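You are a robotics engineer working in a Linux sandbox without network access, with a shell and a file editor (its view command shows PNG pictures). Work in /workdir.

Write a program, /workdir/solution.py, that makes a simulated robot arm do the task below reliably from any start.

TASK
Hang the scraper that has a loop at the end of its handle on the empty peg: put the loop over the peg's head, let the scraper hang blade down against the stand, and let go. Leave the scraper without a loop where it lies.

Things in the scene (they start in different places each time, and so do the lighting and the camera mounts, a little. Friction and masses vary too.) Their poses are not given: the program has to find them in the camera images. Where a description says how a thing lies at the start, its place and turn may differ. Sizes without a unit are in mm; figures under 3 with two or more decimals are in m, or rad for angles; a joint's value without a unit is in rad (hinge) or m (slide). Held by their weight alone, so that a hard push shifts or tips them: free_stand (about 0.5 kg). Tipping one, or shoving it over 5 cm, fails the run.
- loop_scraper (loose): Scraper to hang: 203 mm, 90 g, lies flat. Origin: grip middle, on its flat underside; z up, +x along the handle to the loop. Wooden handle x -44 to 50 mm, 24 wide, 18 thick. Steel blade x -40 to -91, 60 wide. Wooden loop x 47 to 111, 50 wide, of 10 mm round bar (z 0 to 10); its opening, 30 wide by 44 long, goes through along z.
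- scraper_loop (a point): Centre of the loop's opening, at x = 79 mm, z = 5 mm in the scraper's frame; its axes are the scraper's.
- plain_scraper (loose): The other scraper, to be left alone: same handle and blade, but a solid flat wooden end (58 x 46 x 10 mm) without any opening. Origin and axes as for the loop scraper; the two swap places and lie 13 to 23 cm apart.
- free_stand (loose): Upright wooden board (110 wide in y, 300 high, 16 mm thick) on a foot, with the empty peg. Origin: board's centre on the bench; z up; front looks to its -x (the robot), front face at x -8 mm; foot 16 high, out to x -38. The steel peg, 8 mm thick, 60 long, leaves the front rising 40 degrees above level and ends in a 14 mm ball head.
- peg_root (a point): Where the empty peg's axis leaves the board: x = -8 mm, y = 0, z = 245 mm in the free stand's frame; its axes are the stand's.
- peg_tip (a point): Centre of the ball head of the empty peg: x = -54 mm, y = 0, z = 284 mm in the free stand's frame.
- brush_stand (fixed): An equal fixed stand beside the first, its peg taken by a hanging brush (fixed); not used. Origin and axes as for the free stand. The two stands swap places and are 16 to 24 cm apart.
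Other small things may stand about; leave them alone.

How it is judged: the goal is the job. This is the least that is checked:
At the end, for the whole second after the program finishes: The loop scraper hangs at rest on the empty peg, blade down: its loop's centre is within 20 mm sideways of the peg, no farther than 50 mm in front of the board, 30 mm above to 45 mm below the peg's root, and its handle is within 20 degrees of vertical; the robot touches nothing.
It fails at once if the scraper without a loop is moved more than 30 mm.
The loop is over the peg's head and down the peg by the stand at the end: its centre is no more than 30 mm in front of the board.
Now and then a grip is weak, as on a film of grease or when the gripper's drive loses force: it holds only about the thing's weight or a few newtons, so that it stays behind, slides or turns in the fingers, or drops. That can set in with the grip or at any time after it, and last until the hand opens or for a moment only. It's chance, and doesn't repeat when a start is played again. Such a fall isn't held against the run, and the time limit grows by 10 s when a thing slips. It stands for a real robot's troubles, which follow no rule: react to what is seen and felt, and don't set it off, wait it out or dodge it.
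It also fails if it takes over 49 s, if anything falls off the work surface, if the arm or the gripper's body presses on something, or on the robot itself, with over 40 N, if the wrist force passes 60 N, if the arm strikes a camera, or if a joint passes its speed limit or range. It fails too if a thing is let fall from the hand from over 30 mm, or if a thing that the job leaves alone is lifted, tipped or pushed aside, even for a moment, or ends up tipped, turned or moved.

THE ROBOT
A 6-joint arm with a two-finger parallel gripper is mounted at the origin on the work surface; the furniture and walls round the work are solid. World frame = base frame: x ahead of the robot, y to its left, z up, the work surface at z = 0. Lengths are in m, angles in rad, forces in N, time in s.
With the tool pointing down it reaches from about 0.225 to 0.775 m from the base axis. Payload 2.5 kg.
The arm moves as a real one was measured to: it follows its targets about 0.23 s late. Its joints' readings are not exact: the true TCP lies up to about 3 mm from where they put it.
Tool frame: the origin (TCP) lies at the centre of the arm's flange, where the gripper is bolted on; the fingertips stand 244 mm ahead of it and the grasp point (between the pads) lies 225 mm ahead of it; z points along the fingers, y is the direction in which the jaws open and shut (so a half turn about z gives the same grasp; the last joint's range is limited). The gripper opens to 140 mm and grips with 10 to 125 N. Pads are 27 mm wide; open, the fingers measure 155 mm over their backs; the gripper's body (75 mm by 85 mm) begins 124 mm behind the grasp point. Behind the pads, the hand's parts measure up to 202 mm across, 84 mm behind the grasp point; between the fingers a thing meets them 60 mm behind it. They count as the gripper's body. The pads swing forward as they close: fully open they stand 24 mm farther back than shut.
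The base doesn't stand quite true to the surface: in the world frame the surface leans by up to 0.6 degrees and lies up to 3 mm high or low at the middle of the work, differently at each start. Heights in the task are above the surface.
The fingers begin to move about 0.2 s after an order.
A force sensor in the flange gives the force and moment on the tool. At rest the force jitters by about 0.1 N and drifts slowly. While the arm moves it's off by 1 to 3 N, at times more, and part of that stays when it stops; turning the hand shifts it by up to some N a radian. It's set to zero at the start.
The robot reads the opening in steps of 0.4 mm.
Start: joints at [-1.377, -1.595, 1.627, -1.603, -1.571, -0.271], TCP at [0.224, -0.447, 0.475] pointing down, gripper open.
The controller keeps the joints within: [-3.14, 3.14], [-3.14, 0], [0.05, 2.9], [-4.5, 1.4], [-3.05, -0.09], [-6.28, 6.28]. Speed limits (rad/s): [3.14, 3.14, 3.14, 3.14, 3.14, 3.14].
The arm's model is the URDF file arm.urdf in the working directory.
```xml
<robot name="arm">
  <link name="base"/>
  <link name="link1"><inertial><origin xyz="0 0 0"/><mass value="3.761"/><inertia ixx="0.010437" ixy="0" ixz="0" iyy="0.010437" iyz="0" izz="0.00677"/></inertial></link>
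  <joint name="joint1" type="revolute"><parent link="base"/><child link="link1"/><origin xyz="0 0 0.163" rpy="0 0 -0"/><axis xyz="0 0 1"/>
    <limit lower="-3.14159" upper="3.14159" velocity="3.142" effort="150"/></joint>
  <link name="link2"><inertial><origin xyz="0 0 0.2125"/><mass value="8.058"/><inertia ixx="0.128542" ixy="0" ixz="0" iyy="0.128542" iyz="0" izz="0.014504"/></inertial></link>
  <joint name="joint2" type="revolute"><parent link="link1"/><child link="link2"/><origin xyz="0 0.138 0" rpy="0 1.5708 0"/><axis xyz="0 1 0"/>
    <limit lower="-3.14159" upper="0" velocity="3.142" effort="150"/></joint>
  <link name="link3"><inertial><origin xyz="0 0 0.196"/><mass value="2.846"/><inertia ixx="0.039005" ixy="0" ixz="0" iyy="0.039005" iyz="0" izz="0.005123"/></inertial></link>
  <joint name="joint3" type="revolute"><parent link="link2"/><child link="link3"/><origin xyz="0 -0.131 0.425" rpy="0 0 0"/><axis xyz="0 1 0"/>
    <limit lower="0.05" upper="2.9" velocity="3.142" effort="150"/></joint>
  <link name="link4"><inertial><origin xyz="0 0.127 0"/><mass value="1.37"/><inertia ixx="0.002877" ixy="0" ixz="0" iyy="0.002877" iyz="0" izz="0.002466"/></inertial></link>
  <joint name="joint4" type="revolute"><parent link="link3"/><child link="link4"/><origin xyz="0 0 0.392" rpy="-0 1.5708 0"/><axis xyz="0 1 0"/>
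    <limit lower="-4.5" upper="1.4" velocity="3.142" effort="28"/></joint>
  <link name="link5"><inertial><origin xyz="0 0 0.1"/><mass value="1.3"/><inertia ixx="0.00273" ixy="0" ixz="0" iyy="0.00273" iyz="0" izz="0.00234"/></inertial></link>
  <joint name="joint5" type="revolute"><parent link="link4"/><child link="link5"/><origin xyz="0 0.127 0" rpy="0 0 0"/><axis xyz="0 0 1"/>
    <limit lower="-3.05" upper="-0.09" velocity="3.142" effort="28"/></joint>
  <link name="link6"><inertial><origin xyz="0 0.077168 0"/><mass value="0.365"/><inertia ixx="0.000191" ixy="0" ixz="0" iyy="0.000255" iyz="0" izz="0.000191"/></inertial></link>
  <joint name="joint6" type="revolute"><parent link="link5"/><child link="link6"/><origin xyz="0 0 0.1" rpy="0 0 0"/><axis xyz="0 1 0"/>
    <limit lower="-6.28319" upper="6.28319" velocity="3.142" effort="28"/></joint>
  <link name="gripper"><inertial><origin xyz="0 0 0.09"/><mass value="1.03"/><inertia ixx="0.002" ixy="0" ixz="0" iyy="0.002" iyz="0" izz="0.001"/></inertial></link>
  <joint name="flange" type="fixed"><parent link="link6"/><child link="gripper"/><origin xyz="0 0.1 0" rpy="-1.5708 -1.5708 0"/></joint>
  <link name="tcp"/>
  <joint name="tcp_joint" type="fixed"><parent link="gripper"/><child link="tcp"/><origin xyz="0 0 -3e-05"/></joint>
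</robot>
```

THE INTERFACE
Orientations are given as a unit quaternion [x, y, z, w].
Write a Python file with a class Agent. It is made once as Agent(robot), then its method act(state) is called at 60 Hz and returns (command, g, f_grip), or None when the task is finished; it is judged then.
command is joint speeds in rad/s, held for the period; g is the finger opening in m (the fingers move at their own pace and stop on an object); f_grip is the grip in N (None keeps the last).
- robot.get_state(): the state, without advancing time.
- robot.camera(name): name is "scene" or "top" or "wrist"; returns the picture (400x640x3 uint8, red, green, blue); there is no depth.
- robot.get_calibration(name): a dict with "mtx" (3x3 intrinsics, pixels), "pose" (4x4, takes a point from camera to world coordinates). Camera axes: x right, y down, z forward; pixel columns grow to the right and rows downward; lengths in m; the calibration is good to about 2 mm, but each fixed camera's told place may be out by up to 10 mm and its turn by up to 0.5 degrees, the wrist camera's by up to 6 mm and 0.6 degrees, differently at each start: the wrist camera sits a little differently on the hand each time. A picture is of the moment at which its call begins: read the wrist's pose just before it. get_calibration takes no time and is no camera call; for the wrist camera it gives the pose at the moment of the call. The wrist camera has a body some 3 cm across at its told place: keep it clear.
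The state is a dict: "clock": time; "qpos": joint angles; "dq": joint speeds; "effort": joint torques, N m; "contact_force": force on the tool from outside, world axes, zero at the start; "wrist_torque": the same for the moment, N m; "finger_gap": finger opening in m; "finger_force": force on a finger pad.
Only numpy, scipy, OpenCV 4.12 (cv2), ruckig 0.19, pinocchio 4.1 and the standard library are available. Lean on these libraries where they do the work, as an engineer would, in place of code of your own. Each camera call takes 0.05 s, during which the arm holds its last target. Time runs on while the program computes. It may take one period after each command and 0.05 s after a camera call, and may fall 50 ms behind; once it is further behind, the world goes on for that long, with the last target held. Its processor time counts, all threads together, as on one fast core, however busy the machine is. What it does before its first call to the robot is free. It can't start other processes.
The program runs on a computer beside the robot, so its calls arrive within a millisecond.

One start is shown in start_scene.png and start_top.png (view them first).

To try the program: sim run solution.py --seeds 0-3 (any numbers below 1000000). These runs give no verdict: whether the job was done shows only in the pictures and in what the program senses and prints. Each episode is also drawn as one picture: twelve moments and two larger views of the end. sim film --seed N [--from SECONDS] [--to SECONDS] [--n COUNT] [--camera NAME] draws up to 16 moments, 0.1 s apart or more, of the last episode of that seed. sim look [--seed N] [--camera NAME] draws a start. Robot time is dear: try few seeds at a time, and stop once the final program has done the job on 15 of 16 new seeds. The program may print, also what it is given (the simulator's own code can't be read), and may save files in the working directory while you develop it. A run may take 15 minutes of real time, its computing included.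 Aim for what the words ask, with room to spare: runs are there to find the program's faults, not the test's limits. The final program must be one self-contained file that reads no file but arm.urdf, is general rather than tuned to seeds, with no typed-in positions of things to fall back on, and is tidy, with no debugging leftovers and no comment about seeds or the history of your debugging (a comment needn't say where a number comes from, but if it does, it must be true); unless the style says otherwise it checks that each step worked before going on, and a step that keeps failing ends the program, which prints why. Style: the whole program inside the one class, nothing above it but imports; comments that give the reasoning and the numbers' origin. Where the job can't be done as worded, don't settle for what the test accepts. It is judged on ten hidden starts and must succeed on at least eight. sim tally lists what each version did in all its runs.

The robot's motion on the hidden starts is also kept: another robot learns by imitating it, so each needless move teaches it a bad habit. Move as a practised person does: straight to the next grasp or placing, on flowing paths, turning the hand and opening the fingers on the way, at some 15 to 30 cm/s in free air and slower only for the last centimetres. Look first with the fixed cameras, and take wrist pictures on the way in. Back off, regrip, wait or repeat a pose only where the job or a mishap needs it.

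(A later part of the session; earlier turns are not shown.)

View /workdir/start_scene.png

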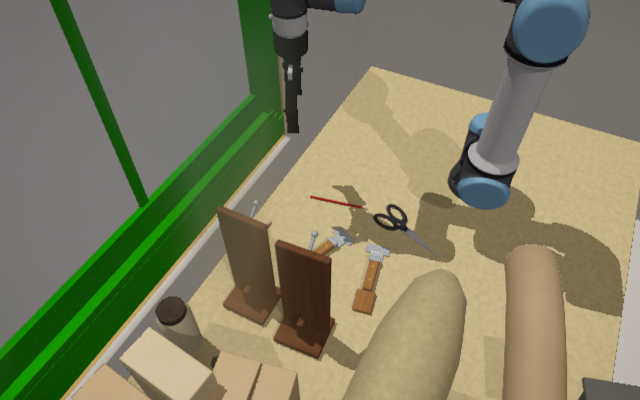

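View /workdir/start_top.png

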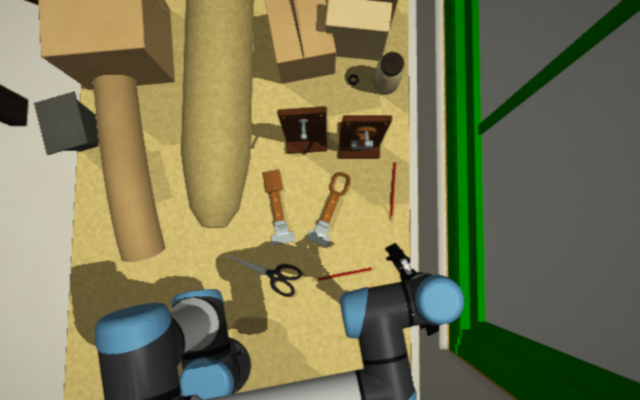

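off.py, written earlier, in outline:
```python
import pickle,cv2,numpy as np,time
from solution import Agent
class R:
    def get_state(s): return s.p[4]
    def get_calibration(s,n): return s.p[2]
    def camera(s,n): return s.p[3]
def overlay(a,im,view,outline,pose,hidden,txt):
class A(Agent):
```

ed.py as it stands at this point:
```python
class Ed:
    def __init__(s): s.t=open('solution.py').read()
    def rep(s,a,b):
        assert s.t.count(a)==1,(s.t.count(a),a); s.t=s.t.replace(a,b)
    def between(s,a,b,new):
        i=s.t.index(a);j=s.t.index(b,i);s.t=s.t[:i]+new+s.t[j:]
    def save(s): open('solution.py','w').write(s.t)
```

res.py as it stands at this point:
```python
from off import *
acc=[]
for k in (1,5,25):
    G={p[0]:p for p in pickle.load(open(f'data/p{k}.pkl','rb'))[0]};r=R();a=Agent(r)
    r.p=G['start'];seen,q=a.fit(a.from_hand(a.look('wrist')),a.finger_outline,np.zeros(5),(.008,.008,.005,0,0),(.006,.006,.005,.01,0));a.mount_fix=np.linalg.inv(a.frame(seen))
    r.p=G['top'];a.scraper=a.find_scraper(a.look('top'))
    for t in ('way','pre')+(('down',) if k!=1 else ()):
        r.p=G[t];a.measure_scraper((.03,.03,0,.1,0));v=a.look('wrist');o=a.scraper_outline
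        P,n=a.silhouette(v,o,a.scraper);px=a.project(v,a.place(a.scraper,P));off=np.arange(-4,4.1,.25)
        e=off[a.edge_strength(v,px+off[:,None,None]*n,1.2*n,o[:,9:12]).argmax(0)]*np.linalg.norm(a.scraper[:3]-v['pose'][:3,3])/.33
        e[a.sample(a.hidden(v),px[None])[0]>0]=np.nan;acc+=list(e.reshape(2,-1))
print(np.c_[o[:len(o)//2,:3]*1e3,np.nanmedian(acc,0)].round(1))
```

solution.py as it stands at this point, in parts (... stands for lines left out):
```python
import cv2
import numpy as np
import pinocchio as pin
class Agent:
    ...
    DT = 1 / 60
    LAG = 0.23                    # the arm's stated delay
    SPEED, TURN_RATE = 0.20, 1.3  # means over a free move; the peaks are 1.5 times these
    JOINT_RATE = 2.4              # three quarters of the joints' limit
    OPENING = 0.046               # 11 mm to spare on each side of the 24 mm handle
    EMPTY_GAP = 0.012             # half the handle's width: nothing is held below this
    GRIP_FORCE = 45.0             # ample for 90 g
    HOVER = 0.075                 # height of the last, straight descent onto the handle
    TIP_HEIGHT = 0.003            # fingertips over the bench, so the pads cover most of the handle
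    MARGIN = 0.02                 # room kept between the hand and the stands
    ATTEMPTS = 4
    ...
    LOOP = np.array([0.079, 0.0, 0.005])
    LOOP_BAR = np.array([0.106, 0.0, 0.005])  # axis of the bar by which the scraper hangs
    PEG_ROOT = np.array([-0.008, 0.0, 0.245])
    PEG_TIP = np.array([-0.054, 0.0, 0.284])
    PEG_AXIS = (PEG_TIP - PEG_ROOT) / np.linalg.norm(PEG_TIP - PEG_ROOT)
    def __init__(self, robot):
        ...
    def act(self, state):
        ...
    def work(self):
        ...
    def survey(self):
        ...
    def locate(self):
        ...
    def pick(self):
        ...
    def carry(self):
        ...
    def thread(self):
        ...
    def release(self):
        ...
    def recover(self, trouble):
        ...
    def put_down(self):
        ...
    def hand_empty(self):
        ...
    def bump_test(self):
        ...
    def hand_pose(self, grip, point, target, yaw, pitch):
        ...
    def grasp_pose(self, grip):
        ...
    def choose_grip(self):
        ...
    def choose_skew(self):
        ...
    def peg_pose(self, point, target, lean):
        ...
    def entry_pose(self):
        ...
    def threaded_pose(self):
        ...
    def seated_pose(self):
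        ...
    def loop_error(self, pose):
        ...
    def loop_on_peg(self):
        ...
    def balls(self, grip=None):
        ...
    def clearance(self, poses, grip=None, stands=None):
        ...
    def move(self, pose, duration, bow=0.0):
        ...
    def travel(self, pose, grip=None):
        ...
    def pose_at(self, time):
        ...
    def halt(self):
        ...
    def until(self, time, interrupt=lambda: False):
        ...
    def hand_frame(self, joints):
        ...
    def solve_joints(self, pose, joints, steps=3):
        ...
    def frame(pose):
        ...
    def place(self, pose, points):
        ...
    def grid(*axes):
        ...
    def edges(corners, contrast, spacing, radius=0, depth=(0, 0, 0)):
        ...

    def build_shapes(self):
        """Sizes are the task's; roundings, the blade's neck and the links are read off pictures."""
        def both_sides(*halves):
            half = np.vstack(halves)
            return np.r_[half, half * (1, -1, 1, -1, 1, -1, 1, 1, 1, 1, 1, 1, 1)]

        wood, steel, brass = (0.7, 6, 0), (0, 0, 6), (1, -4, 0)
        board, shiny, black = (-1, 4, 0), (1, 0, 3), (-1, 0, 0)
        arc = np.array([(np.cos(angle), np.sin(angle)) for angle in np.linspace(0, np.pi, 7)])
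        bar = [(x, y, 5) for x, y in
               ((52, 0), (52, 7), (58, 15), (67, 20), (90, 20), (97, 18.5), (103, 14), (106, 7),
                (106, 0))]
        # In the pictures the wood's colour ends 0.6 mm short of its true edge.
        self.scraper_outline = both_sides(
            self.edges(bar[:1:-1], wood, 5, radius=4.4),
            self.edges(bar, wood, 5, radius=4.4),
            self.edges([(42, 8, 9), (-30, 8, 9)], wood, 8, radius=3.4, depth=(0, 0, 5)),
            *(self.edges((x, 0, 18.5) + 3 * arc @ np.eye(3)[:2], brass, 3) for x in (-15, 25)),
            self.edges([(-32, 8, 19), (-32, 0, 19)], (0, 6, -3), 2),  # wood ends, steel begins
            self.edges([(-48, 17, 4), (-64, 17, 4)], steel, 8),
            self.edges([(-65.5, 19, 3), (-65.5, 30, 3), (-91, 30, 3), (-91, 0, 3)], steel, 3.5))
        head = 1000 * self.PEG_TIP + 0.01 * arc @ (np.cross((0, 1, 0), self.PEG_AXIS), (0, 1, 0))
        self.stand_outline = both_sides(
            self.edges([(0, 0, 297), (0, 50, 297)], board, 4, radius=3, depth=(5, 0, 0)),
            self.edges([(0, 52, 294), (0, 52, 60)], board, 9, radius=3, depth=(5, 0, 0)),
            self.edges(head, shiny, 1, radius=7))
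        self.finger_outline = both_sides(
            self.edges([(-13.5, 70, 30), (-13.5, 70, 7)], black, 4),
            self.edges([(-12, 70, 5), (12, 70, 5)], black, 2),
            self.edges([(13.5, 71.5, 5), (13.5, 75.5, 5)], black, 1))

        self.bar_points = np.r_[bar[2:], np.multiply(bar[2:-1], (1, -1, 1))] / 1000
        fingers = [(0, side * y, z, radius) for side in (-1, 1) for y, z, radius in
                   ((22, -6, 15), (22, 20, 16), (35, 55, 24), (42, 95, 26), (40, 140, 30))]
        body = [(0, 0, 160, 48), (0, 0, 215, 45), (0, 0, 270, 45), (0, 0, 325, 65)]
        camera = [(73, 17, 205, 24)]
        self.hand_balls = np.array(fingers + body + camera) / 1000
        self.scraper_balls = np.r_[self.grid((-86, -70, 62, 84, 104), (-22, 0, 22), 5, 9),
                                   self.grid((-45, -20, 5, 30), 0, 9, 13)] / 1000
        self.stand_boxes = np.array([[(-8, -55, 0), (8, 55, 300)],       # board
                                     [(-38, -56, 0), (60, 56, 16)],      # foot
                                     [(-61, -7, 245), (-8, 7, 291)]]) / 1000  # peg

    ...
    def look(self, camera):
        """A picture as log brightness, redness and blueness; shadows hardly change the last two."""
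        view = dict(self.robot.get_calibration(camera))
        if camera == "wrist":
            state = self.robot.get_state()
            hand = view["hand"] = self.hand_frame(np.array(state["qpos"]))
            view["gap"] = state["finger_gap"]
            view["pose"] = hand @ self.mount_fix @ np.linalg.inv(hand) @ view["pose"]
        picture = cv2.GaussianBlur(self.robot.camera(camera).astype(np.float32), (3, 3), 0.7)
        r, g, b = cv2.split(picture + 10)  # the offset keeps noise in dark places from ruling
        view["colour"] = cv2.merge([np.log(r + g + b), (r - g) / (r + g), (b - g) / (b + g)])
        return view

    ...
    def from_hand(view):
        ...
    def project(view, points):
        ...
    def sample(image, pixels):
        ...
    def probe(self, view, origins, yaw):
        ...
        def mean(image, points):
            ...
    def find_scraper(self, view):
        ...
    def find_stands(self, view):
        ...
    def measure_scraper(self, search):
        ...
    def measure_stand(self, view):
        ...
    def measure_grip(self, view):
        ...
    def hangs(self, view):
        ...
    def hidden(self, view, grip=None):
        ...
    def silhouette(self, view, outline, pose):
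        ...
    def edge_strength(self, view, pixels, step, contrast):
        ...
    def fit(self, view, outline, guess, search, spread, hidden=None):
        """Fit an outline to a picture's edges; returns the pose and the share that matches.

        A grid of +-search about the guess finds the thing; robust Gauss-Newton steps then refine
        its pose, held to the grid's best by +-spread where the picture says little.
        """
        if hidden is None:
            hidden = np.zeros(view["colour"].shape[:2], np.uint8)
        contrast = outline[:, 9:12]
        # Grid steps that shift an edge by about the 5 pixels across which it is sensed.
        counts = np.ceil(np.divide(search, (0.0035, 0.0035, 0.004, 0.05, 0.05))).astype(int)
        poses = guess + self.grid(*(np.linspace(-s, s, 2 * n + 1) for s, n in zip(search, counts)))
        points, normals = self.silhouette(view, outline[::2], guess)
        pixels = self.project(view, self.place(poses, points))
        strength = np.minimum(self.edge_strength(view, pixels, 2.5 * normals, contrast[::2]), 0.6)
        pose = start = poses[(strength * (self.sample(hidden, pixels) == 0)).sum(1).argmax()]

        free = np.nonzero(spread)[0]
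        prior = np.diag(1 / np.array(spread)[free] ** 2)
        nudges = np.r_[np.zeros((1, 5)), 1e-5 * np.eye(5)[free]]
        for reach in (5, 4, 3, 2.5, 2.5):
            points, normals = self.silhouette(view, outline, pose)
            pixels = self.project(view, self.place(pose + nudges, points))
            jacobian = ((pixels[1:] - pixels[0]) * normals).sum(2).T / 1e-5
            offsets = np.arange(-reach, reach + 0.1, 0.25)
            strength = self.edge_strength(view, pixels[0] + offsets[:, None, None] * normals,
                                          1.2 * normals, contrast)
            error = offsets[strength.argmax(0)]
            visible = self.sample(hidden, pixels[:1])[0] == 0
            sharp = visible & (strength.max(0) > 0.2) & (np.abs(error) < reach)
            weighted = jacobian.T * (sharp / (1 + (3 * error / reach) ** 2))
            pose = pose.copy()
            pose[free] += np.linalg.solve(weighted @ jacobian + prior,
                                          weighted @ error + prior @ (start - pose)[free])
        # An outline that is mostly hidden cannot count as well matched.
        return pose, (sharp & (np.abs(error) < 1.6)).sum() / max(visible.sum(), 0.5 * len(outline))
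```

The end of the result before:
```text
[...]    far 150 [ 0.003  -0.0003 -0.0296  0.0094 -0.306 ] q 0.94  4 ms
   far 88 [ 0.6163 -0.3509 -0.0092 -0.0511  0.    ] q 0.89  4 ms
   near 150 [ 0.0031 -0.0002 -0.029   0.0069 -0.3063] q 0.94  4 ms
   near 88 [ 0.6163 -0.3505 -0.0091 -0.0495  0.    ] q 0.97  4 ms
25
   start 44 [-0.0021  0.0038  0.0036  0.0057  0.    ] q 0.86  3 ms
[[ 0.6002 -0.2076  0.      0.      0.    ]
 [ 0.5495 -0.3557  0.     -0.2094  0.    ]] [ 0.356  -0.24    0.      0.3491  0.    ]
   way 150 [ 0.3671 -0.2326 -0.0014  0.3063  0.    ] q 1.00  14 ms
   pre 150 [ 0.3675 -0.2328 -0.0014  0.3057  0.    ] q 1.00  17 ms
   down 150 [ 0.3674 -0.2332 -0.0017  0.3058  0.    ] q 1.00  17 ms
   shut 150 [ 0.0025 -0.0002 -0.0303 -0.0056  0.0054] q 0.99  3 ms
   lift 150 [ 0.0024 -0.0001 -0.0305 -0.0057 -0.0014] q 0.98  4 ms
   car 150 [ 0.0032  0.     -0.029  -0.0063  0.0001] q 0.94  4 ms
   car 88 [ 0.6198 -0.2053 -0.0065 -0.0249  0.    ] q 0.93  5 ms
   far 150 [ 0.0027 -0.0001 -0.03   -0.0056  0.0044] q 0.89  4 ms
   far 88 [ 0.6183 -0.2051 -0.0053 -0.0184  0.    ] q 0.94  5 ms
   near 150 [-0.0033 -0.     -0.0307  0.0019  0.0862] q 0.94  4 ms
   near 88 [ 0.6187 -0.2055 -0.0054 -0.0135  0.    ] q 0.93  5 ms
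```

```bash
cd /workdir; cat > wrap.txt <<'E'

import pickle
np.set_printoptions(precision=4,suppress=True,linewidth=200)
Base=Agent
class Rec:
    def __init__(s,r): s.r=r;s.pics=[]
    def get_state(s): return s.r.get_state()
    def get_calibration(s,n): s.c=s.r.get_calibration(n);return s.c
    def camera(s,n):
        st=s.r.get_state();im=s.r.camera(n);s.pics.append(('%.1f'%st['clock'],n,s.c,im,st));return im
class Agent(Base):
    def __init__(s,r): super().__init__(Rec(r));s.log=[];s.fits=[]
    def fit(s,view,outline,guess,search,spread,hidden=None):
        p,q=super().fit(view,outline,guess,search,spread,hidden)
        s.fits.append((len(s.robot.pics)-1,dict(pose=view['pose'],mtx=view['mtx']),outline,p,q,hidden,guess.copy()));return p,q
    def act(s,st):
        o=super().act(st);s.log.append((st,s.joints,s.opening,s.pose_at(s.time)))
        if o is None: pickle.dump((s.robot.pics,s.log,s.fits),open('data/r%d.pkl'%SEED,'wb'))
        return o
E
cat > go.sh <<'E'
for s in "$@"; do (cat solution.py wrap.txt; echo "SEED=$s") > dev.py; sim run dev.py --seeds $s | grep -v '^1 run' | sed 's/(forces smoothed.*limit)//'; done
E
cat > show.py <<'E'
import sys
from off import *
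a=Agent(None);rows=[]
for k in sys.argv[1:]:
    P,L,F=pickle.load(open(f'data/r{k}.pkl','rb'));O=[];print('seed',k)
    for i,v,o,p,q,h,g in F:
        st=P[i][4];print('  ',P[i][0],len(o),p,'q %.2f'%q,'gap %.1f ff %.0f'%(st['finger_gap']*1e3,st['finger_force']),st['contact_force'].round(1))
        O.append(cv2.resize(overlay(a,P[i][3],v,o,p,None,k+' '+P[i][0]),None,fx=.6,fy=.6,interpolation=cv2.INTER_AREA))
    O=[O[i%len(O)] for i in (2,3,-6,-4,-2,-1)];rows.append(np.hstack(O))
cv2.imwrite('m.png',np.vstack(rows))
E
bash go.sh 0 1 2 3; python3 show.py 0 1 2 3
```

View /workdir/m.png

```text
seed 0: ran (11.37 s, 0.12 s of it while the program computed)
  peaks : {'wrist_N': 8.76, 'joint_speed': 0.58}
  printed:
    The scraper hangs on the peg.
seed 0 drawn, picture: /workdir/pics/film_10_0.png
seed 1: ran (9.69 s, 0.11 s of it while the program computed)
  peaks : {'wrist_N': 9.24, 'joint_speed': 0.39}
  printed:
    The scraper hangs on the peg.
seed 1 drawn, picture: /workdir/pics/film_11_1.png
seed 2: ran (9.43 s, 0.08 s of it while the program computed)
  peaks : {'wrist_N': 11.55, 'joint_speed': 0.51}
  printed:
    The scraper hangs on the peg.
seed 2 drawn, picture: /workdir/pics/film_12_2.png
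seed 3: ran (11.03 s, 0.05 s of it while the program computed)
  peaks : {'wrist_N': 9.62, 'joint_speed': 0.62}
  printed:
    The scraper hangs on the peg.
seed 3 drawn, picture: /workdir/pics/film_13_3.png
seed 0
   0.0 44 [-0.0025 -0.0016  0.0047  0.0071  0.    ] q 0.89 gap 140.0 ff 0 [0. 0. 0.]
   2.2 150 [ 0.4743 -0.1661  0.0004 -2.9776  0.    ] q 1.00 gap 45.9 ff 0 [ 5.1 -8.8  1. ]
   2.8 150 [ 0.4744 -0.1661  0.0009 -2.9785  0.    ] q 1.00 gap 45.9 ff 0 [  5.3 -10.8   1.5]
   4.6 150 [ 0.0001 -0.0001 -0.0261 -0.0035 -0.2663] q 1.00 gap 21.5 ff 46 [ 5.1 -9.8 -0. ]
   6.8 150 [ 0.0007 -0.0001 -0.0253 -0.0031 -0.2598] q 0.88 gap 21.5 ff 46 [-5.1 -2.2 -4.9]
   6.8 88 [ 0.6565 -0.216  -0.0027 -0.123   0.    ] q 0.98 gap 21.5 ff 46 [-5.1 -2.2 -4.9]
   7.2 150 [ 0.0008  0.     -0.0252 -0.0032 -0.2613] q 0.84 gap 21.5 ff 46 [-4.3 -1.5 -3.6]
   7.2 88 [ 0.6576 -0.216  -0.0033 -0.1198  0.    ] q 0.98 gap 21.5 ff 46 [-4.3 -1.5 -3.6]
   8.3 150 [ 0.0008 -0.0002 -0.0248 -0.0005 -0.2579] q 0.78 gap 21.5 ff 46 [-3.3 -4.2 -5. ]
   8.3 88 [ 0.6576 -0.2164 -0.0012 -0.1332  0.    ] q 0.96 gap 21.5 ff 46 [-3.3 -4.2 -5. ]
   10.0 150 [ 0.647  -0.2144  0.1544 -0.1428 -1.5497] q 0.69 gap 45.9 ff 0 [-3.3 -1.4 -6.1]
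seed 1
   0.0 44 [-0.002   0.0039  0.0037  0.0059  0.    ] q 1.00 gap 140.0 ff 0 [0. 0. 0.]
   1.8 150 [ 0.4386 -0.2605 -0.0027  0.8687  0.    ] q 1.00 gap 45.9 ff 0 [0.9 8.9 0.4]
   2.4 150 [ 0.4396 -0.2606 -0.0019  0.8693  0.    ] q 0.94 gap 45.9 ff 0 [-0.   8.7 -0.4]
   4.2 150 [ 0.0003 -0.0003 -0.0254 -0.0025 -0.1662] q 0.96 gap 22.3 ff 30 [ 2.1  9.  -2.8]
   5.0 150 [ 0.001  -0.0002 -0.0246 -0.0048 -0.1718] q 0.92 gap 22.3 ff 30 [-3.9  5.7  1.7]
   5.0 88 [ 0.5628 -0.3514 -0.0069  0.1472  0.    ] q 0.92 gap 22.3 ff 30 [-3.9  5.7  1.7]
   5.4 150 [ 0.0011 -0.0002 -0.0245 -0.0055 -0.1703] q 0.85 gap 22.3 ff 30 [-3.3  5.1  1.9]
   5.4 88 [ 0.5638 -0.3515 -0.007   0.1509  0.    ] q 0.94 gap 22.3 ff 30 [-3.3  5.1  1.9]
   6.6 150 [ 0.001  -0.0004 -0.0242 -0.004  -0.1571] q 0.78 gap 22.3 ff 30 [-4.8  5.   0.9]
   6.6 88 [ 0.5636 -0.3514 -0.005   0.138   0.    ] q 0.94 gap 22.3 ff 30 [-4.8  5.   0.9]
   8.3 150 [ 0.5492 -0.3533  0.1524  0.1429 -1.5501] q 0.82 gap 45.9 ff 0 [-3.7  4.4  2.3]
seed 2
   0.0 44 [-0.0035 -0.0015  0.0024  0.0017  0.    ] q 0.98 gap 140.0 ff 0 [0. 0. 0.]
   1.7 150 [ 0.3948 -0.2454 -0.0041 -0.0258  0.    ] q 1.00 gap 45.9 ff 0 [ 0.6  0.6 -1.8]
   2.3 150 [ 0.3948 -0.2459 -0.0037 -0.0303  0.    ] q 1.00 gap 45.9 ff 0 [ 0.4  2.  -0.3]
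   4.1 150 [ 0.0001 -0.0002 -0.0261 -0.0011 -0.2632] q 0.97 gap 21.5 ff 45 [ 0.2  0.3 -2.3]
   4.8 150 [ 0.0007 -0.     -0.0251 -0.0004 -0.2639] q 0.95 gap 21.5 ff 45 [-1.3  2.2 -0.1]
   4.8 88 [ 0.6097 -0.1711 -0.0021 -0.0841  0.    ] q 0.86 gap 21.5 ff 45 [-1.3  2.2 -0.1]
   5.2 150 [ 0.0009  0.0002 -0.0248 -0.0023 -0.2651] q 0.88 gap 21.5 ff 45 [-1.7  1.6 -0.9]
   5.2 88 [ 0.609  -0.1715 -0.0066 -0.1166  0.    ] q 0.96 gap 21.5 ff 45 [-1.7  1.6 -0.9]
   6.3 150 [ 0.0007 -0.0001 -0.0245  0.     -0.2573] q 0.85 gap 21.5 ff 45 [-1.9  3.   0.1]
   6.3 88 [ 0.6079 -0.1707 -0.004  -0.1219  0.    ] q 0.96 gap 21.5 ff 45 [-1.9  3.   0.1]
   8.1 150 [ 0.5942 -0.1691  0.1538 -0.137  -1.5631] q 0.72 gap 45.9 ff 0 [-1.8  2.1  1.8]
seed 3
   0.0 44 [ 0.0001 -0.0002  0.006  -0.0008  0.    ] q 0.86 gap 140.0 ff 0 [0. 0. 0.]
   1.8 150 [ 0.464  -0.2493 -0.0049 -2.9451  0.    ] q 0.99 gap 45.9 ff 0 [ 0.3 -2.2 -0.9]
   2.4 150 [ 0.4646 -0.2494 -0.0048 -2.9483  0.    ] q 1.00 gap 45.9 ff 0 [-0.4 -3.1  1.1]
   4.2 150 [ 0.0009 -0.0002 -0.0317  0.0022 -0.1819] q 0.99 gap 20.7 ff 51 [ 1.5 -2.  -2.1]
   6.4 150 [ 0.0018  0.0002 -0.0303 -0.001  -0.198 ] q 0.93 gap 20.7 ff 51 [-1.2  0.2 -2.4]
   6.4 88 [ 0.6393 -0.3383 -0.0071  0.0457  0.    ] q 0.95 gap 20.7 ff 51 [-1.2  0.2 -2.4]
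   6.8 150 [ 0.0021  0.0001 -0.0298 -0.0001 -0.2023] q 0.89 gap 20.7 ff 51 [-2.  -0.2 -1.5]
   6.8 88 [ 0.6402 -0.3378 -0.0073  0.0439  0.    ] q 0.95 gap 20.7 ff 51 [-2.  -0.2 -1.5]
   8.0 150 [ 0.0016 -0.0002 -0.0301  0.0041 -0.1919] q 0.75 gap 20.7 ff 51 [-2.5  0.  -1.5]
   8.0 150 [ 0.0016 -0.0002 -0.0301  0.0041 -0.1919] q 0.75 gap 20.7 ff 51 [-2.5  0.  -1.5]
   8.0 88 [ 0.6395 -0.3378 -0.0094  0.0454  0.    ] q 0.86 gap 20.7 ff 51 [-2.5  0.  -1.5]
   9.7 150 [ 0.6298 -0.337   0.1496  0.0519 -1.5561] q 0.48 gap 45.9 ff 0 [-1.5 -0.2 -0.4]
```

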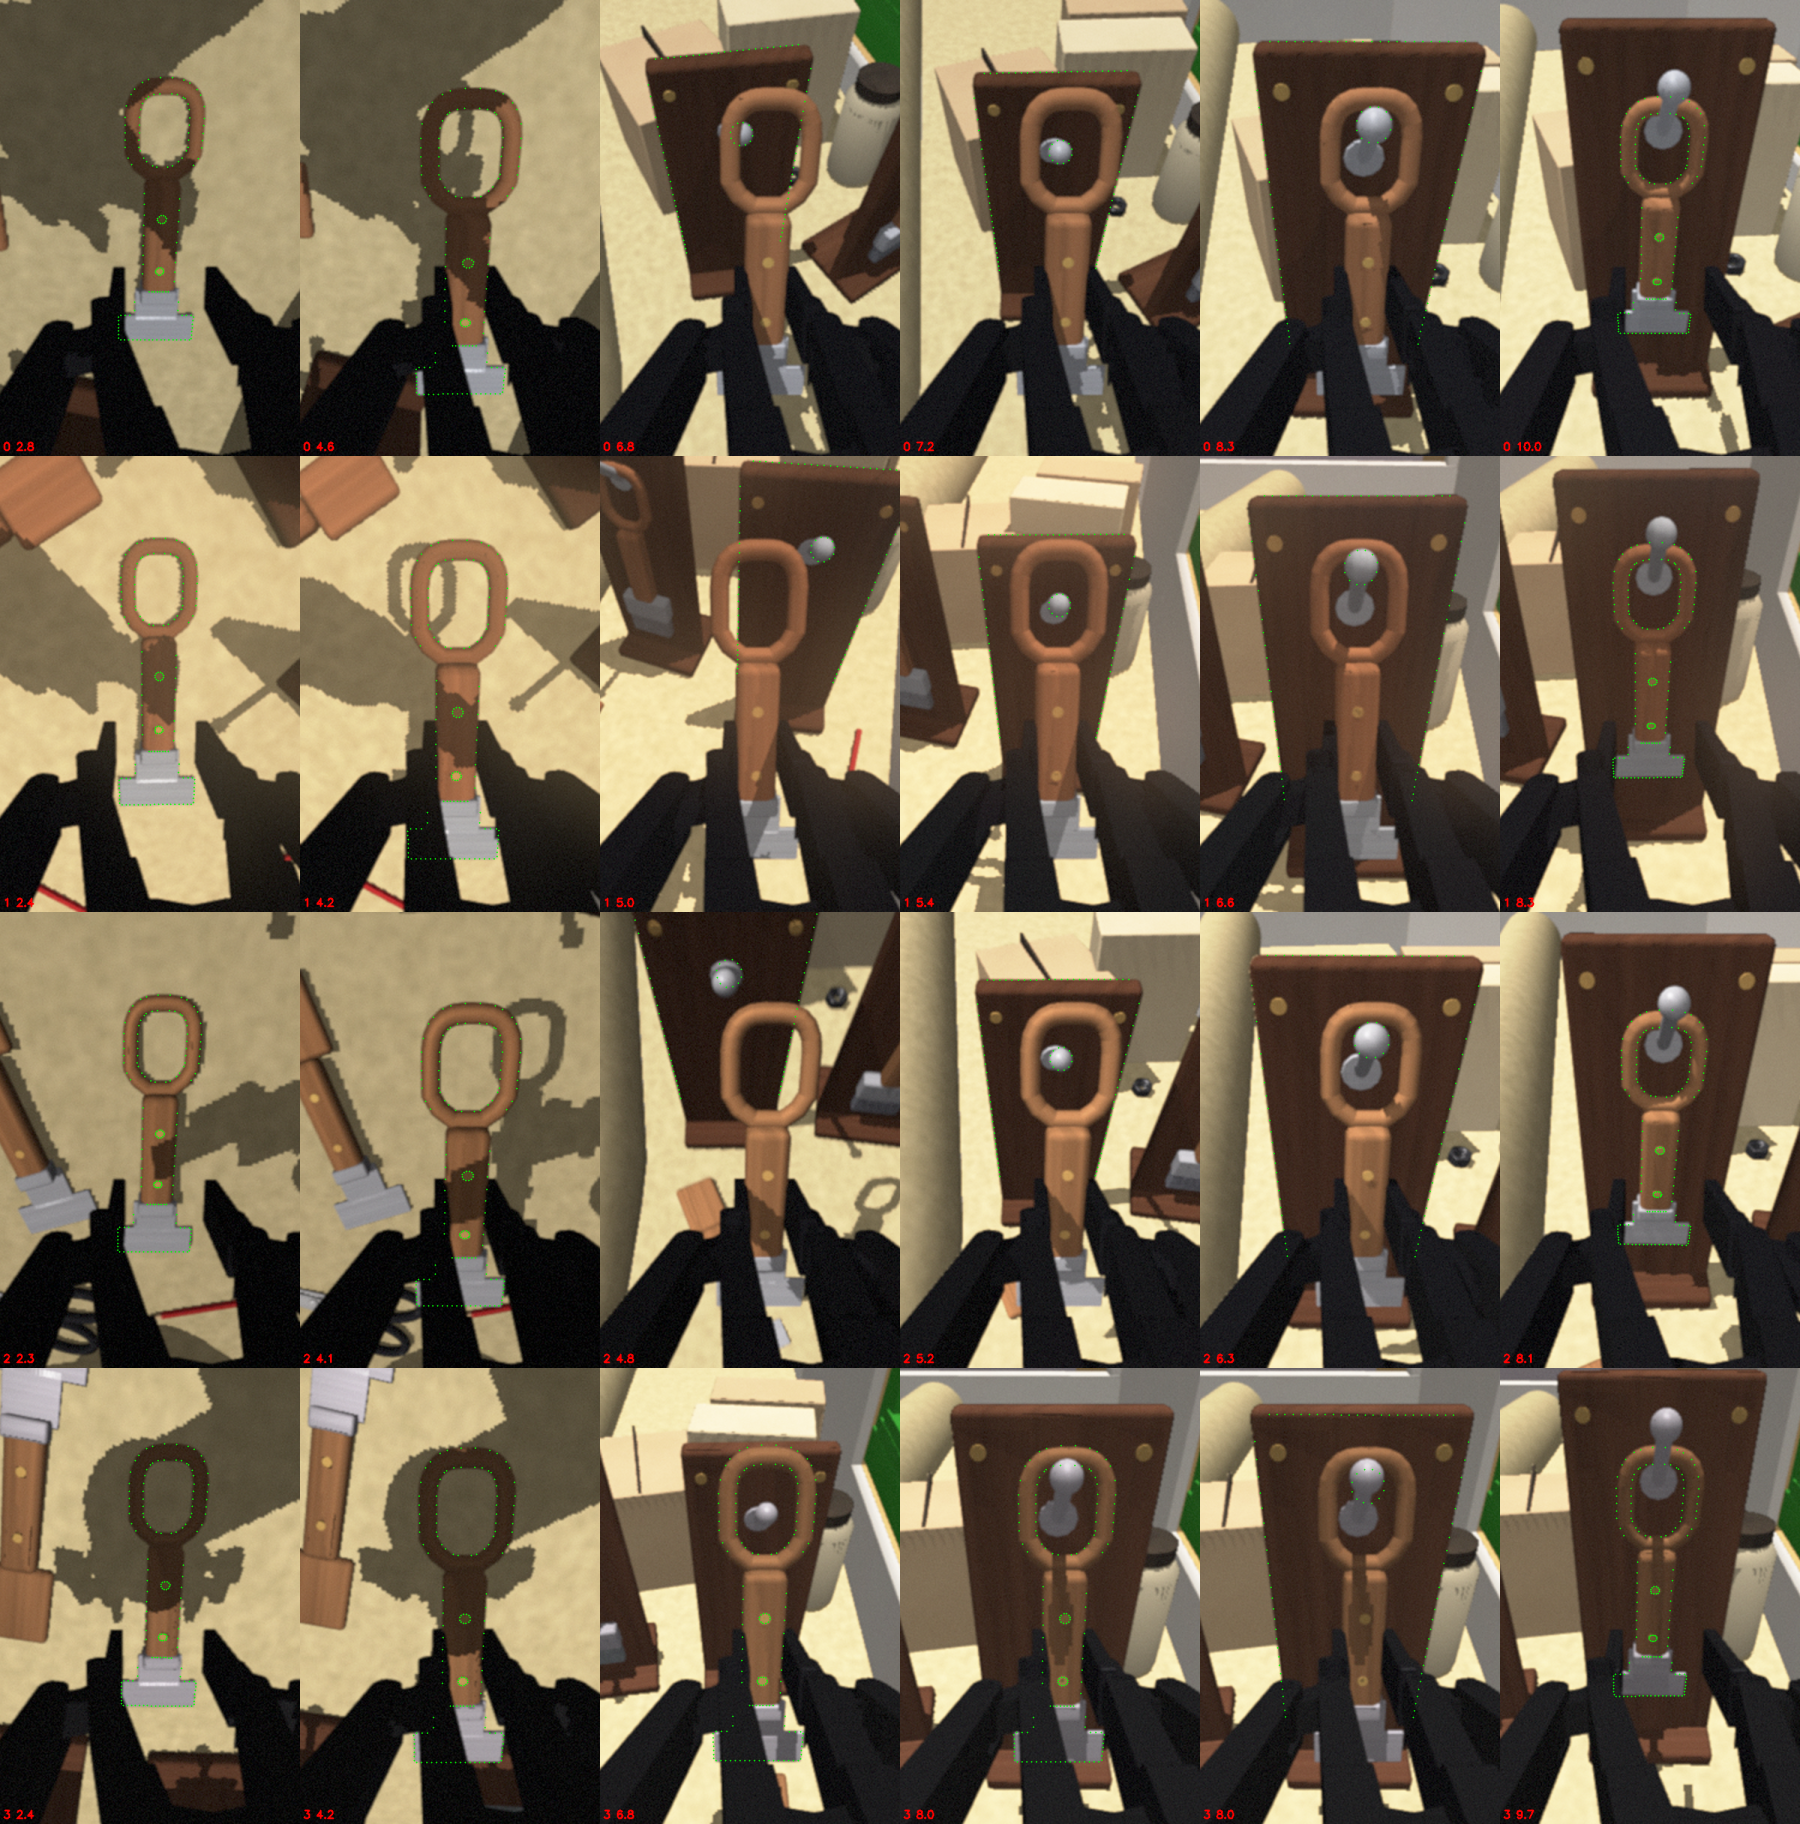

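```bash
cd /workdir; python3 - <<'E'
from ed import Ed
e=Ed()
e.between("            offsets = np.arange(-reach","            visible =",'''            offsets = np.arange(-reach - 1, reach + 1.1, 0.25)
            across = pixels[0] + offsets[:, None, None] * normals
            strength = self.edge_strength(view, across, 1.2 * normals, contrast)
            # Ratios of colours pick the right edge, but put it up to a pixel to its dark side.
            # The steepest change of the plain colours close by is where it really lies.
            close = np.abs(offsets[:, None] - offsets[strength.argmax(0)]) <= 1.25
            slope = (self.sample(view["picture"], across + 0.75 * normals)
                     - self.sample(view["picture"], across - 0.75 * normals))
            error = offsets[(close * np.linalg.norm(slope, axis=2)).argmax(0)]
''')
e.rep("        picture = cv2.GaussianBlur(self.robot.camera(camera).astype(np.float32), (3, 3), 0.7)\n        r, g, b = cv2.split(picture + 10)  # the offset keeps noise in dark places from ruling",
"        view[\"picture\"] = cv2.GaussianBlur(np.float32(self.robot.camera(camera)), (3, 3), 0.7)\n        r, g, b = cv2.split(view[\"picture\"] + 10)  # the offset tames the noise in dark places")
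e.t=e.t.replace("radius=4.4","radius=5").replace("radius=3.4","radius=4")
e.rep("        # In the pictures the wood's colour ends 0.6 mm short of its true edge.\n","")
e.rep("(0.7, 6, 0)","(1.3, 6, 0)")
e.save()
E
python3 res.py | awk 'NR%2==0' | tr '\n' ' '; cat > replay.py <<'E'
import sys
from off import *
for k in sys.argv[1:]:
    P,L,F=pickle.load(open(f'data/r{k}.pkl','rb'));r=R();a=A(r);print(k)
    r.p=P[0];seen,q=a.fit(a.from_hand(a.look('wrist')),a.finger_outline,np.zeros(5),(.008,.008,.005,0,0),(.006,.006,.005,.01,0));a.mount_fix=np.linalg.inv(a.frame(seen))
    done=set()
    for i,v,o,p,q,h,g in F[1:]:
        if (i,len(o)) in done: continue
        done.add((i,len(o)));r.p=P[i]
        if len(o)<100: a.stands=np.array([g,g]);a.measure_stand(a.look('wrist'))
        elif g[0]<.1: a.grip=g;a.measure_grip(a.look('wrist'))
        elif g[2]<.1: a.scraper=g;a.measure_scraper((.03,.03,0,.1,0))
        else:
            a.hangs(a.look('wrist'));a.stands[0,1]+=.03;a.stands[0,2]-=.04;a.hangs(a.look('wrist'))
E
OMP_NUM_THREADS=1 python3 replay.py 0 1 2 3; cat > lg.py <<'E'
import pickle,sys,numpy as np
np.set_printoptions(precision=3,suppress=True,linewidth=200)
P,L,F=pickle.load(open(f'data/r{sys.argv[1]}.pkl','rb'))
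for st,q,g,h in L[::int(sys.argv[4])]:
    if float(sys.argv[2])<st['clock']<float(sys.argv[3]): print('%.2f g %.3f gap %.1f ff %.1f'%(st['clock'],g,st['finger_gap']*1e3,st['finger_force']),st['contact_force'].round(1),h)
E
python3 lg.py 3 2.8 4.3 4;echo; python3 lg.py 2 2.8 4.1 4
```

```text
 [105.2   8.8   5.   -0.5]  [101.5  15.1   5.   -0.5]  [ 93.5  19.2   5.   -0.8]  [ 83.1  20.    5.   -0.7]  [ 73.9  20.    5.   -0.8]  [ 64.8  18.8   5.   -0.2]  [ 52.    3.5   5.   -0.5]  [ 56.5  13.    5.   -1. ]  [ 64.8  18.8   5.   -1. ]  [ 73.9  20.    5.   -0.8]  [ 83.1  20.    5.   -0.6]  [ 93.5  19.2   5.   -0.7]  [101.5  15.1   5.   -0.8]  [105.2   8.8   5.   -0.8]  [ 38.    8.    9.   -0.9]  [ 22.    8.    9.   -0.7]  [  6.    8.    9.   -0.7]  [-10.    8.    9.   -0.8]  [-26.    8.    9.   -0.8]  [-13.    2.   18.5   0.3]  [-15.8   2.8  18.5   0.2]  [-17.8   0.8  18.5   0. ]  [ 27.    2.   18.5   0.3]  [ 24.2   2.8  18.5   0.1]  [ 22.2   0.8  18.5   0. ]  [-32.    5.   19.   -0.5]  [-32.    1.   19.   -0.6]  [-60.   17.    4.    0. ]  [-65.5  24.5   3.    1. ]  [-67.3  30.    3.    0. ]  [-74.6  30.    3.    0. ]  [-81.9  30.    3.    0. ]  [-89.2  30.    3.   -0.1]  [-91.   25.    3.    0. ]  [-91.   18.3   3.    0. ]  [-91.   11.7   3.    0. ]  [-91.    5.    3.    0. ] 0
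   0.0 44 [-0.0029 -0.0017  0.0034  0.0087  0.    ] q 1.00  3 ms
   2.2 150 [ 0.4737 -0.1669  0.0021 -2.979   0.    ] q 0.90  13 ms
   2.8 150 [ 0.4739 -0.1663  0.002  -2.9803  0.    ] q 0.94  13 ms
   4.6 150 [ 0.0003 -0.0001 -0.0254 -0.0043 -0.2626] q 0.97  4 ms
   6.8 150 [ 0.0003 -0.0002 -0.0256 -0.0039 -0.2614] q 0.95  4 ms
   6.8 88 [ 0.6543 -0.2153 -0.     -0.134   0.    ] q 1.00  5 ms
   7.2 150 [ 0.0003 -0.0001 -0.0256 -0.0051 -0.2602] q 0.98  4 ms
   7.2 88 [ 0.655  -0.2153 -0.0006 -0.1268  0.    ] q 0.96  5 ms
   8.3 150 [ 0.0003 -0.0001 -0.0255 -0.0047 -0.2594] q 0.91  4 ms
   8.3 88 [ 0.6554 -0.2159  0.0001 -0.129   0.    ] q 0.96  5 ms
   10.0 150 [ 0.6466 -0.2152  0.1549 -0.2017 -1.5632] q 0.80  5 ms
   10.0 150 [ 0.6302 -0.1962  0.1231 -0.1056 -1.6408] q 0.17  6 ms
1
   0.0 44 [-0.0022  0.0037  0.0026  0.0057  0.    ] q 1.00  3 ms
   1.8 150 [ 0.4387 -0.2601 -0.0012  0.8695  0.    ] q 0.96  17 ms
   2.4 150 [ 0.4396 -0.26   -0.0004  0.8693  0.    ] q 0.85  16 ms
   4.2 150 [ 0.0004 -0.0001 -0.0243 -0.0012 -0.1628] q 0.90  5 ms
   5.0 150 [ 0.0005 -0.     -0.0248 -0.005  -0.1632] q 0.93  5 ms
   5.0 88 [ 0.5608 -0.3514 -0.0049  0.1433  0.    ] q 0.93  6 ms
   5.4 150 [ 0.0006 -0.0001 -0.0248 -0.0035 -0.162 ] q 0.97  5 ms
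   5.4 88 [ 0.5611 -0.3514 -0.005   0.1428  0.    ] q 0.93  6 ms
   6.6 150 [ 0.0005 -0.0002 -0.0246 -0.0014 -0.1606] q 0.92  5 ms
   6.6 88 [ 0.5617 -0.3514 -0.0039  0.1388  0.    ] q 0.95  5 ms
   8.3 150 [ 0.5512 -0.3529  0.1509  0.1404 -1.5514] q 0.93  6 ms
   8.3 150 [ 0.5392 -0.3272  0.1092  0.1539 -1.5553] q 0.20  7 ms
2
   0.0 44 [-0.0039 -0.0017  0.0012 -0.0016  0.    ] q 1.00  3 ms
   1.7 150 [ 0.3952 -0.2455 -0.0028 -0.0158  0.    ] q 0.75  15 ms
   2.3 150 [ 0.3954 -0.2457 -0.0026 -0.0202  0.    ] q 0.81  16 ms
   4.1 150 [ 0.0004 -0.0002 -0.0248  0.0021 -0.2611] q 0.92  5 ms
   4.8 150 [ 0.0006 -0.0001 -0.0248  0.0039 -0.2636] q 0.87  5 ms
   4.8 88 [ 0.6062 -0.1696  0.0003 -0.148   0.    ] q 0.88  6 ms
   5.2 150 [ 0.0005 -0.0001 -0.025   0.0022 -0.2636] q 0.87  5 ms
   5.2 88 [ 0.6059 -0.1704 -0.0036 -0.118   0.    ] q 0.96  5 ms
   6.3 150 [ 0.0004 -0.     -0.025   0.0013 -0.2559] q 0.87  5 ms
   6.3 88 [ 0.6057 -0.1699 -0.0026 -0.1219  0.    ] q 0.96  6 ms
   8.1 150 [ 0.5967 -0.1693  0.1522 -0.1408 -1.5593] q 0.85  6 ms
   8.1 150 [ 0.5942 -0.1415  0.1135 -0.1273 -1.6065] q 0.24  7 ms
3
   0.0 44 [ 0.0004 -0.0004  0.0045  0.003   0.    ] q 1.00  3 ms
   1.8 150 [ 0.4641 -0.2501 -0.0027 -2.9494  0.    ] q 0.90  16 ms
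   2.4 150 [ 0.4646 -0.2496 -0.0029 -2.9516  0.    ] q 0.96  14 ms
   4.2 150 [ 0.0006  0.     -0.0304 -0.0011 -0.188 ] q 0.97  5 ms
   6.4 150 [ 0.0007 -0.0001 -0.0307 -0.0022 -0.1909] q 0.89  5 ms
   6.4 88 [ 0.6357 -0.3378 -0.0048  0.0363  0.    ] q 0.96  6 ms
   6.8 150 [ 0.0018  0.0002 -0.0281 -0.0032 -0.1979] q 0.76  5 ms
   6.8 88 [ 0.6365 -0.3376 -0.0052  0.0408  0.    ] q 0.95  5 ms
   8.0 150 [ 0.0007 -0.0001 -0.0307 -0.0019 -0.1894] q 0.81  5 ms
   8.0 88 [ 0.6367 -0.3377 -0.0084  0.0355  0.    ] q 0.85  6 ms
   9.7 150 [ 0.6273 -0.339   0.1511 -0.0472 -1.5722] q 0.64  6 ms
   9.7 150 [ 0.6154 -0.3111  0.1137  0.0503 -1.5056] q 0.20  6 ms
2.83 g 0.046 gap 45.9 ff 0.0 [-0.2 -2.3  0.4] [ 0.458 -0.251  0.025 -2.948  0.262]
2.90 g 0.046 gap 45.9 ff 0.0 [-0.5 -2.6 -1. ] [ 0.458 -0.251  0.022 -2.948  0.262]
2.97 g 0.046 gap 45.9 ff 0.0 [ 0.1 -2.9 -1.2] [ 0.458 -0.251  0.02  -2.948  0.262]
3.03 g 0.046 gap 45.9 ff 0.0 [-0.4 -2.8 -0.8] [ 0.458 -0.251  0.02  -2.948  0.262]
3.10 g 0.000 gap 45.9 ff 0.0 [-1.1 -3.1 -0.5] [ 0.458 -0.251  0.02  -2.948  0.262]
3.17 g 0.000 gap 45.9 ff 0.0 [-0.4 -2.7 -0.4] [ 0.458 -0.251  0.02  -2.948  0.262]
3.23 g 0.000 gap 45.9 ff 0.0 [-0.5 -3.2 -0.3] [ 0.458 -0.251  0.02  -2.948  0.262]
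3.30 g 0.000 gap 45.9 ff 0.0 [-0.3 -2.9 -0.4] [ 0.458 -0.251  0.02  -2.948  0.262]
3.37 g 0.000 gap 31.9 ff 0.0 [-0.7 -2.9 -0.5] [ 0.458 -0.251  0.02  -2.948  0.262]
3.43 g 0.000 gap 21.5 ff 46.9 [-2.2 -1.9  5.9] [ 0.458 -0.251  0.02  -2.948  0.262]
3.50 g 0.000 gap 21.5 ff 47.2 [-3.  -1.8  9. ] [ 0.458 -0.251  0.021 -2.948  0.262]
3.57 g 0.000 gap 21.5 ff 47.2 [-2.3 -2.1  8. ] [ 0.458 -0.251  0.025 -2.948  0.262]
3.63 g 0.000 gap 21.5 ff 46.3 [-0.4 -3.1 -2.4] [ 0.458 -0.251  0.032 -2.948  0.262]
3.70 g 0.000 gap 21.5 ff 46.3 [-0.5 -2.7 -2.4] [ 0.458 -0.251  0.042 -2.948  0.262]
3.77 g 0.000 gap 21.5 ff 46.3 [ 0.2 -2.2 -2. ] [ 0.458 -0.251  0.053 -2.948  0.262]
3.83 g 0.000 gap 21.5 ff 46.3 [-0.  -2.  -2.6] [ 0.458 -0.251  0.066 -2.948  0.262]
3.90 g 0.000 gap 21.5 ff 46.3 [-0.1 -2.6 -2.2] [ 0.458 -0.251  0.08  -2.94   0.259]
3.97 g 0.000 gap 21.5 ff 46.3 [-0.4 -2.5 -1.7] [ 0.458 -0.251  0.094 -2.92   0.252]
4.03 g 0.000 gap 21.5 ff 46.3 [-0.3 -3.3 -2. ] [ 0.457 -0.252  0.109 -2.891  0.241]
4.10 g 0.000 gap 23.5 ff 8.6 [-0.  -2.6 -1.3] [ 0.456 -0.253  0.124 -2.852  0.226]
4.17 g 0.000 gap 20.7 ff 50.6 [ 0.  -2.1 -2.3] [ 0.456 -0.255  0.138 -2.804  0.209]
4.28 g 0.000 gap 20.7 ff 50.7 [ 0.4 -2.7 -0.4] [ 0.455 -0.256  0.15  -2.748  0.188]

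2.87 g 0.046 gap 45.9 ff 0.0 [-0.5  1.9 -0.4] [ 0.401 -0.246  0.022 -0.03   0.262]
2.93 g 0.046 gap 45.9 ff 0.0 [-0.2  2.2 -0.9] [ 0.401 -0.246  0.021 -0.03   0.262]
3.00 g 0.046 gap 45.9 ff 0.0 [0.3 1.3 0.1] [ 0.401 -0.246  0.021 -0.03   0.262]
3.07 g 0.000 gap 45.9 ff 0.0 [-0.2  1.6 -0.4] [ 0.401 -0.246  0.021 -0.03   0.262]
3.13 g 0.000 gap 45.9 ff 0.0 [ 0.2  1.7 -0.1] [ 0.401 -0.246  0.021 -0.03   0.262]
3.20 g 0.000 gap 45.9 ff 0.0 [0.  1.4 0. ] [ 0.401 -0.246  0.021 -0.03   0.262]
3.27 g 0.000 gap 39.9 ff 0.0 [ 0.1  1.3 -0. ] [ 0.401 -0.246  0.021 -0.03   0.262]
3.33 g 0.000 gap 23.5 ff 3.2 [ 2.2 10.3  2.5] [ 0.401 -0.246  0.021 -0.03   0.262]
3.40 g 0.000 gap 21.5 ff 46.1 [-0.3  3.  10.4] [ 0.401 -0.246  0.021 -0.03   0.262]
3.47 g 0.000 gap 21.5 ff 46.2 [-0.5  3.4 11.8] [ 0.401 -0.246  0.024 -0.03   0.262]
3.53 g 0.000 gap 21.5 ff 45.5 [0.8 1.7 3. ] [ 0.401 -0.246  0.03  -0.03   0.262]
3.60 g 0.000 gap 21.5 ff 45.1 [ 0.4  1.5 -1.4] [ 0.401 -0.246  0.038 -0.03   0.262]
3.67 g 0.000 gap 21.5 ff 45.1 [-0.   0.8 -2. ] [ 0.401 -0.246  0.049 -0.03   0.262]
3.73 g 0.000 gap 21.5 ff 45.1 [-0.3  1.2 -2.5] [ 0.401 -0.246  0.061 -0.03   0.262]
3.80 g 0.000 gap 21.5 ff 45.1 [ 0.2  2.3 -1.3] [ 0.401 -0.245  0.075 -0.031  0.254]
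3.87 g 0.000 gap 21.5 ff 45.1 [ 0.1  1.3 -1.8] [ 0.401 -0.243  0.091 -0.034  0.224]
3.93 g 0.000 gap 21.5 ff 45.0 [ 1.4  1.9 -2.2] [ 0.4   -0.238  0.11  -0.039  0.172]
4.00 g 0.000 gap 21.5 ff 45.0 [ 1.9  2.4 -2.8] [ 0.399 -0.232  0.13  -0.046  0.103]
4.07 g 0.000 gap 21.5 ff 45.0 [ 2.6  0.7 -3.6] [ 0.399 -0.225  0.15  -0.055  0.021]
```

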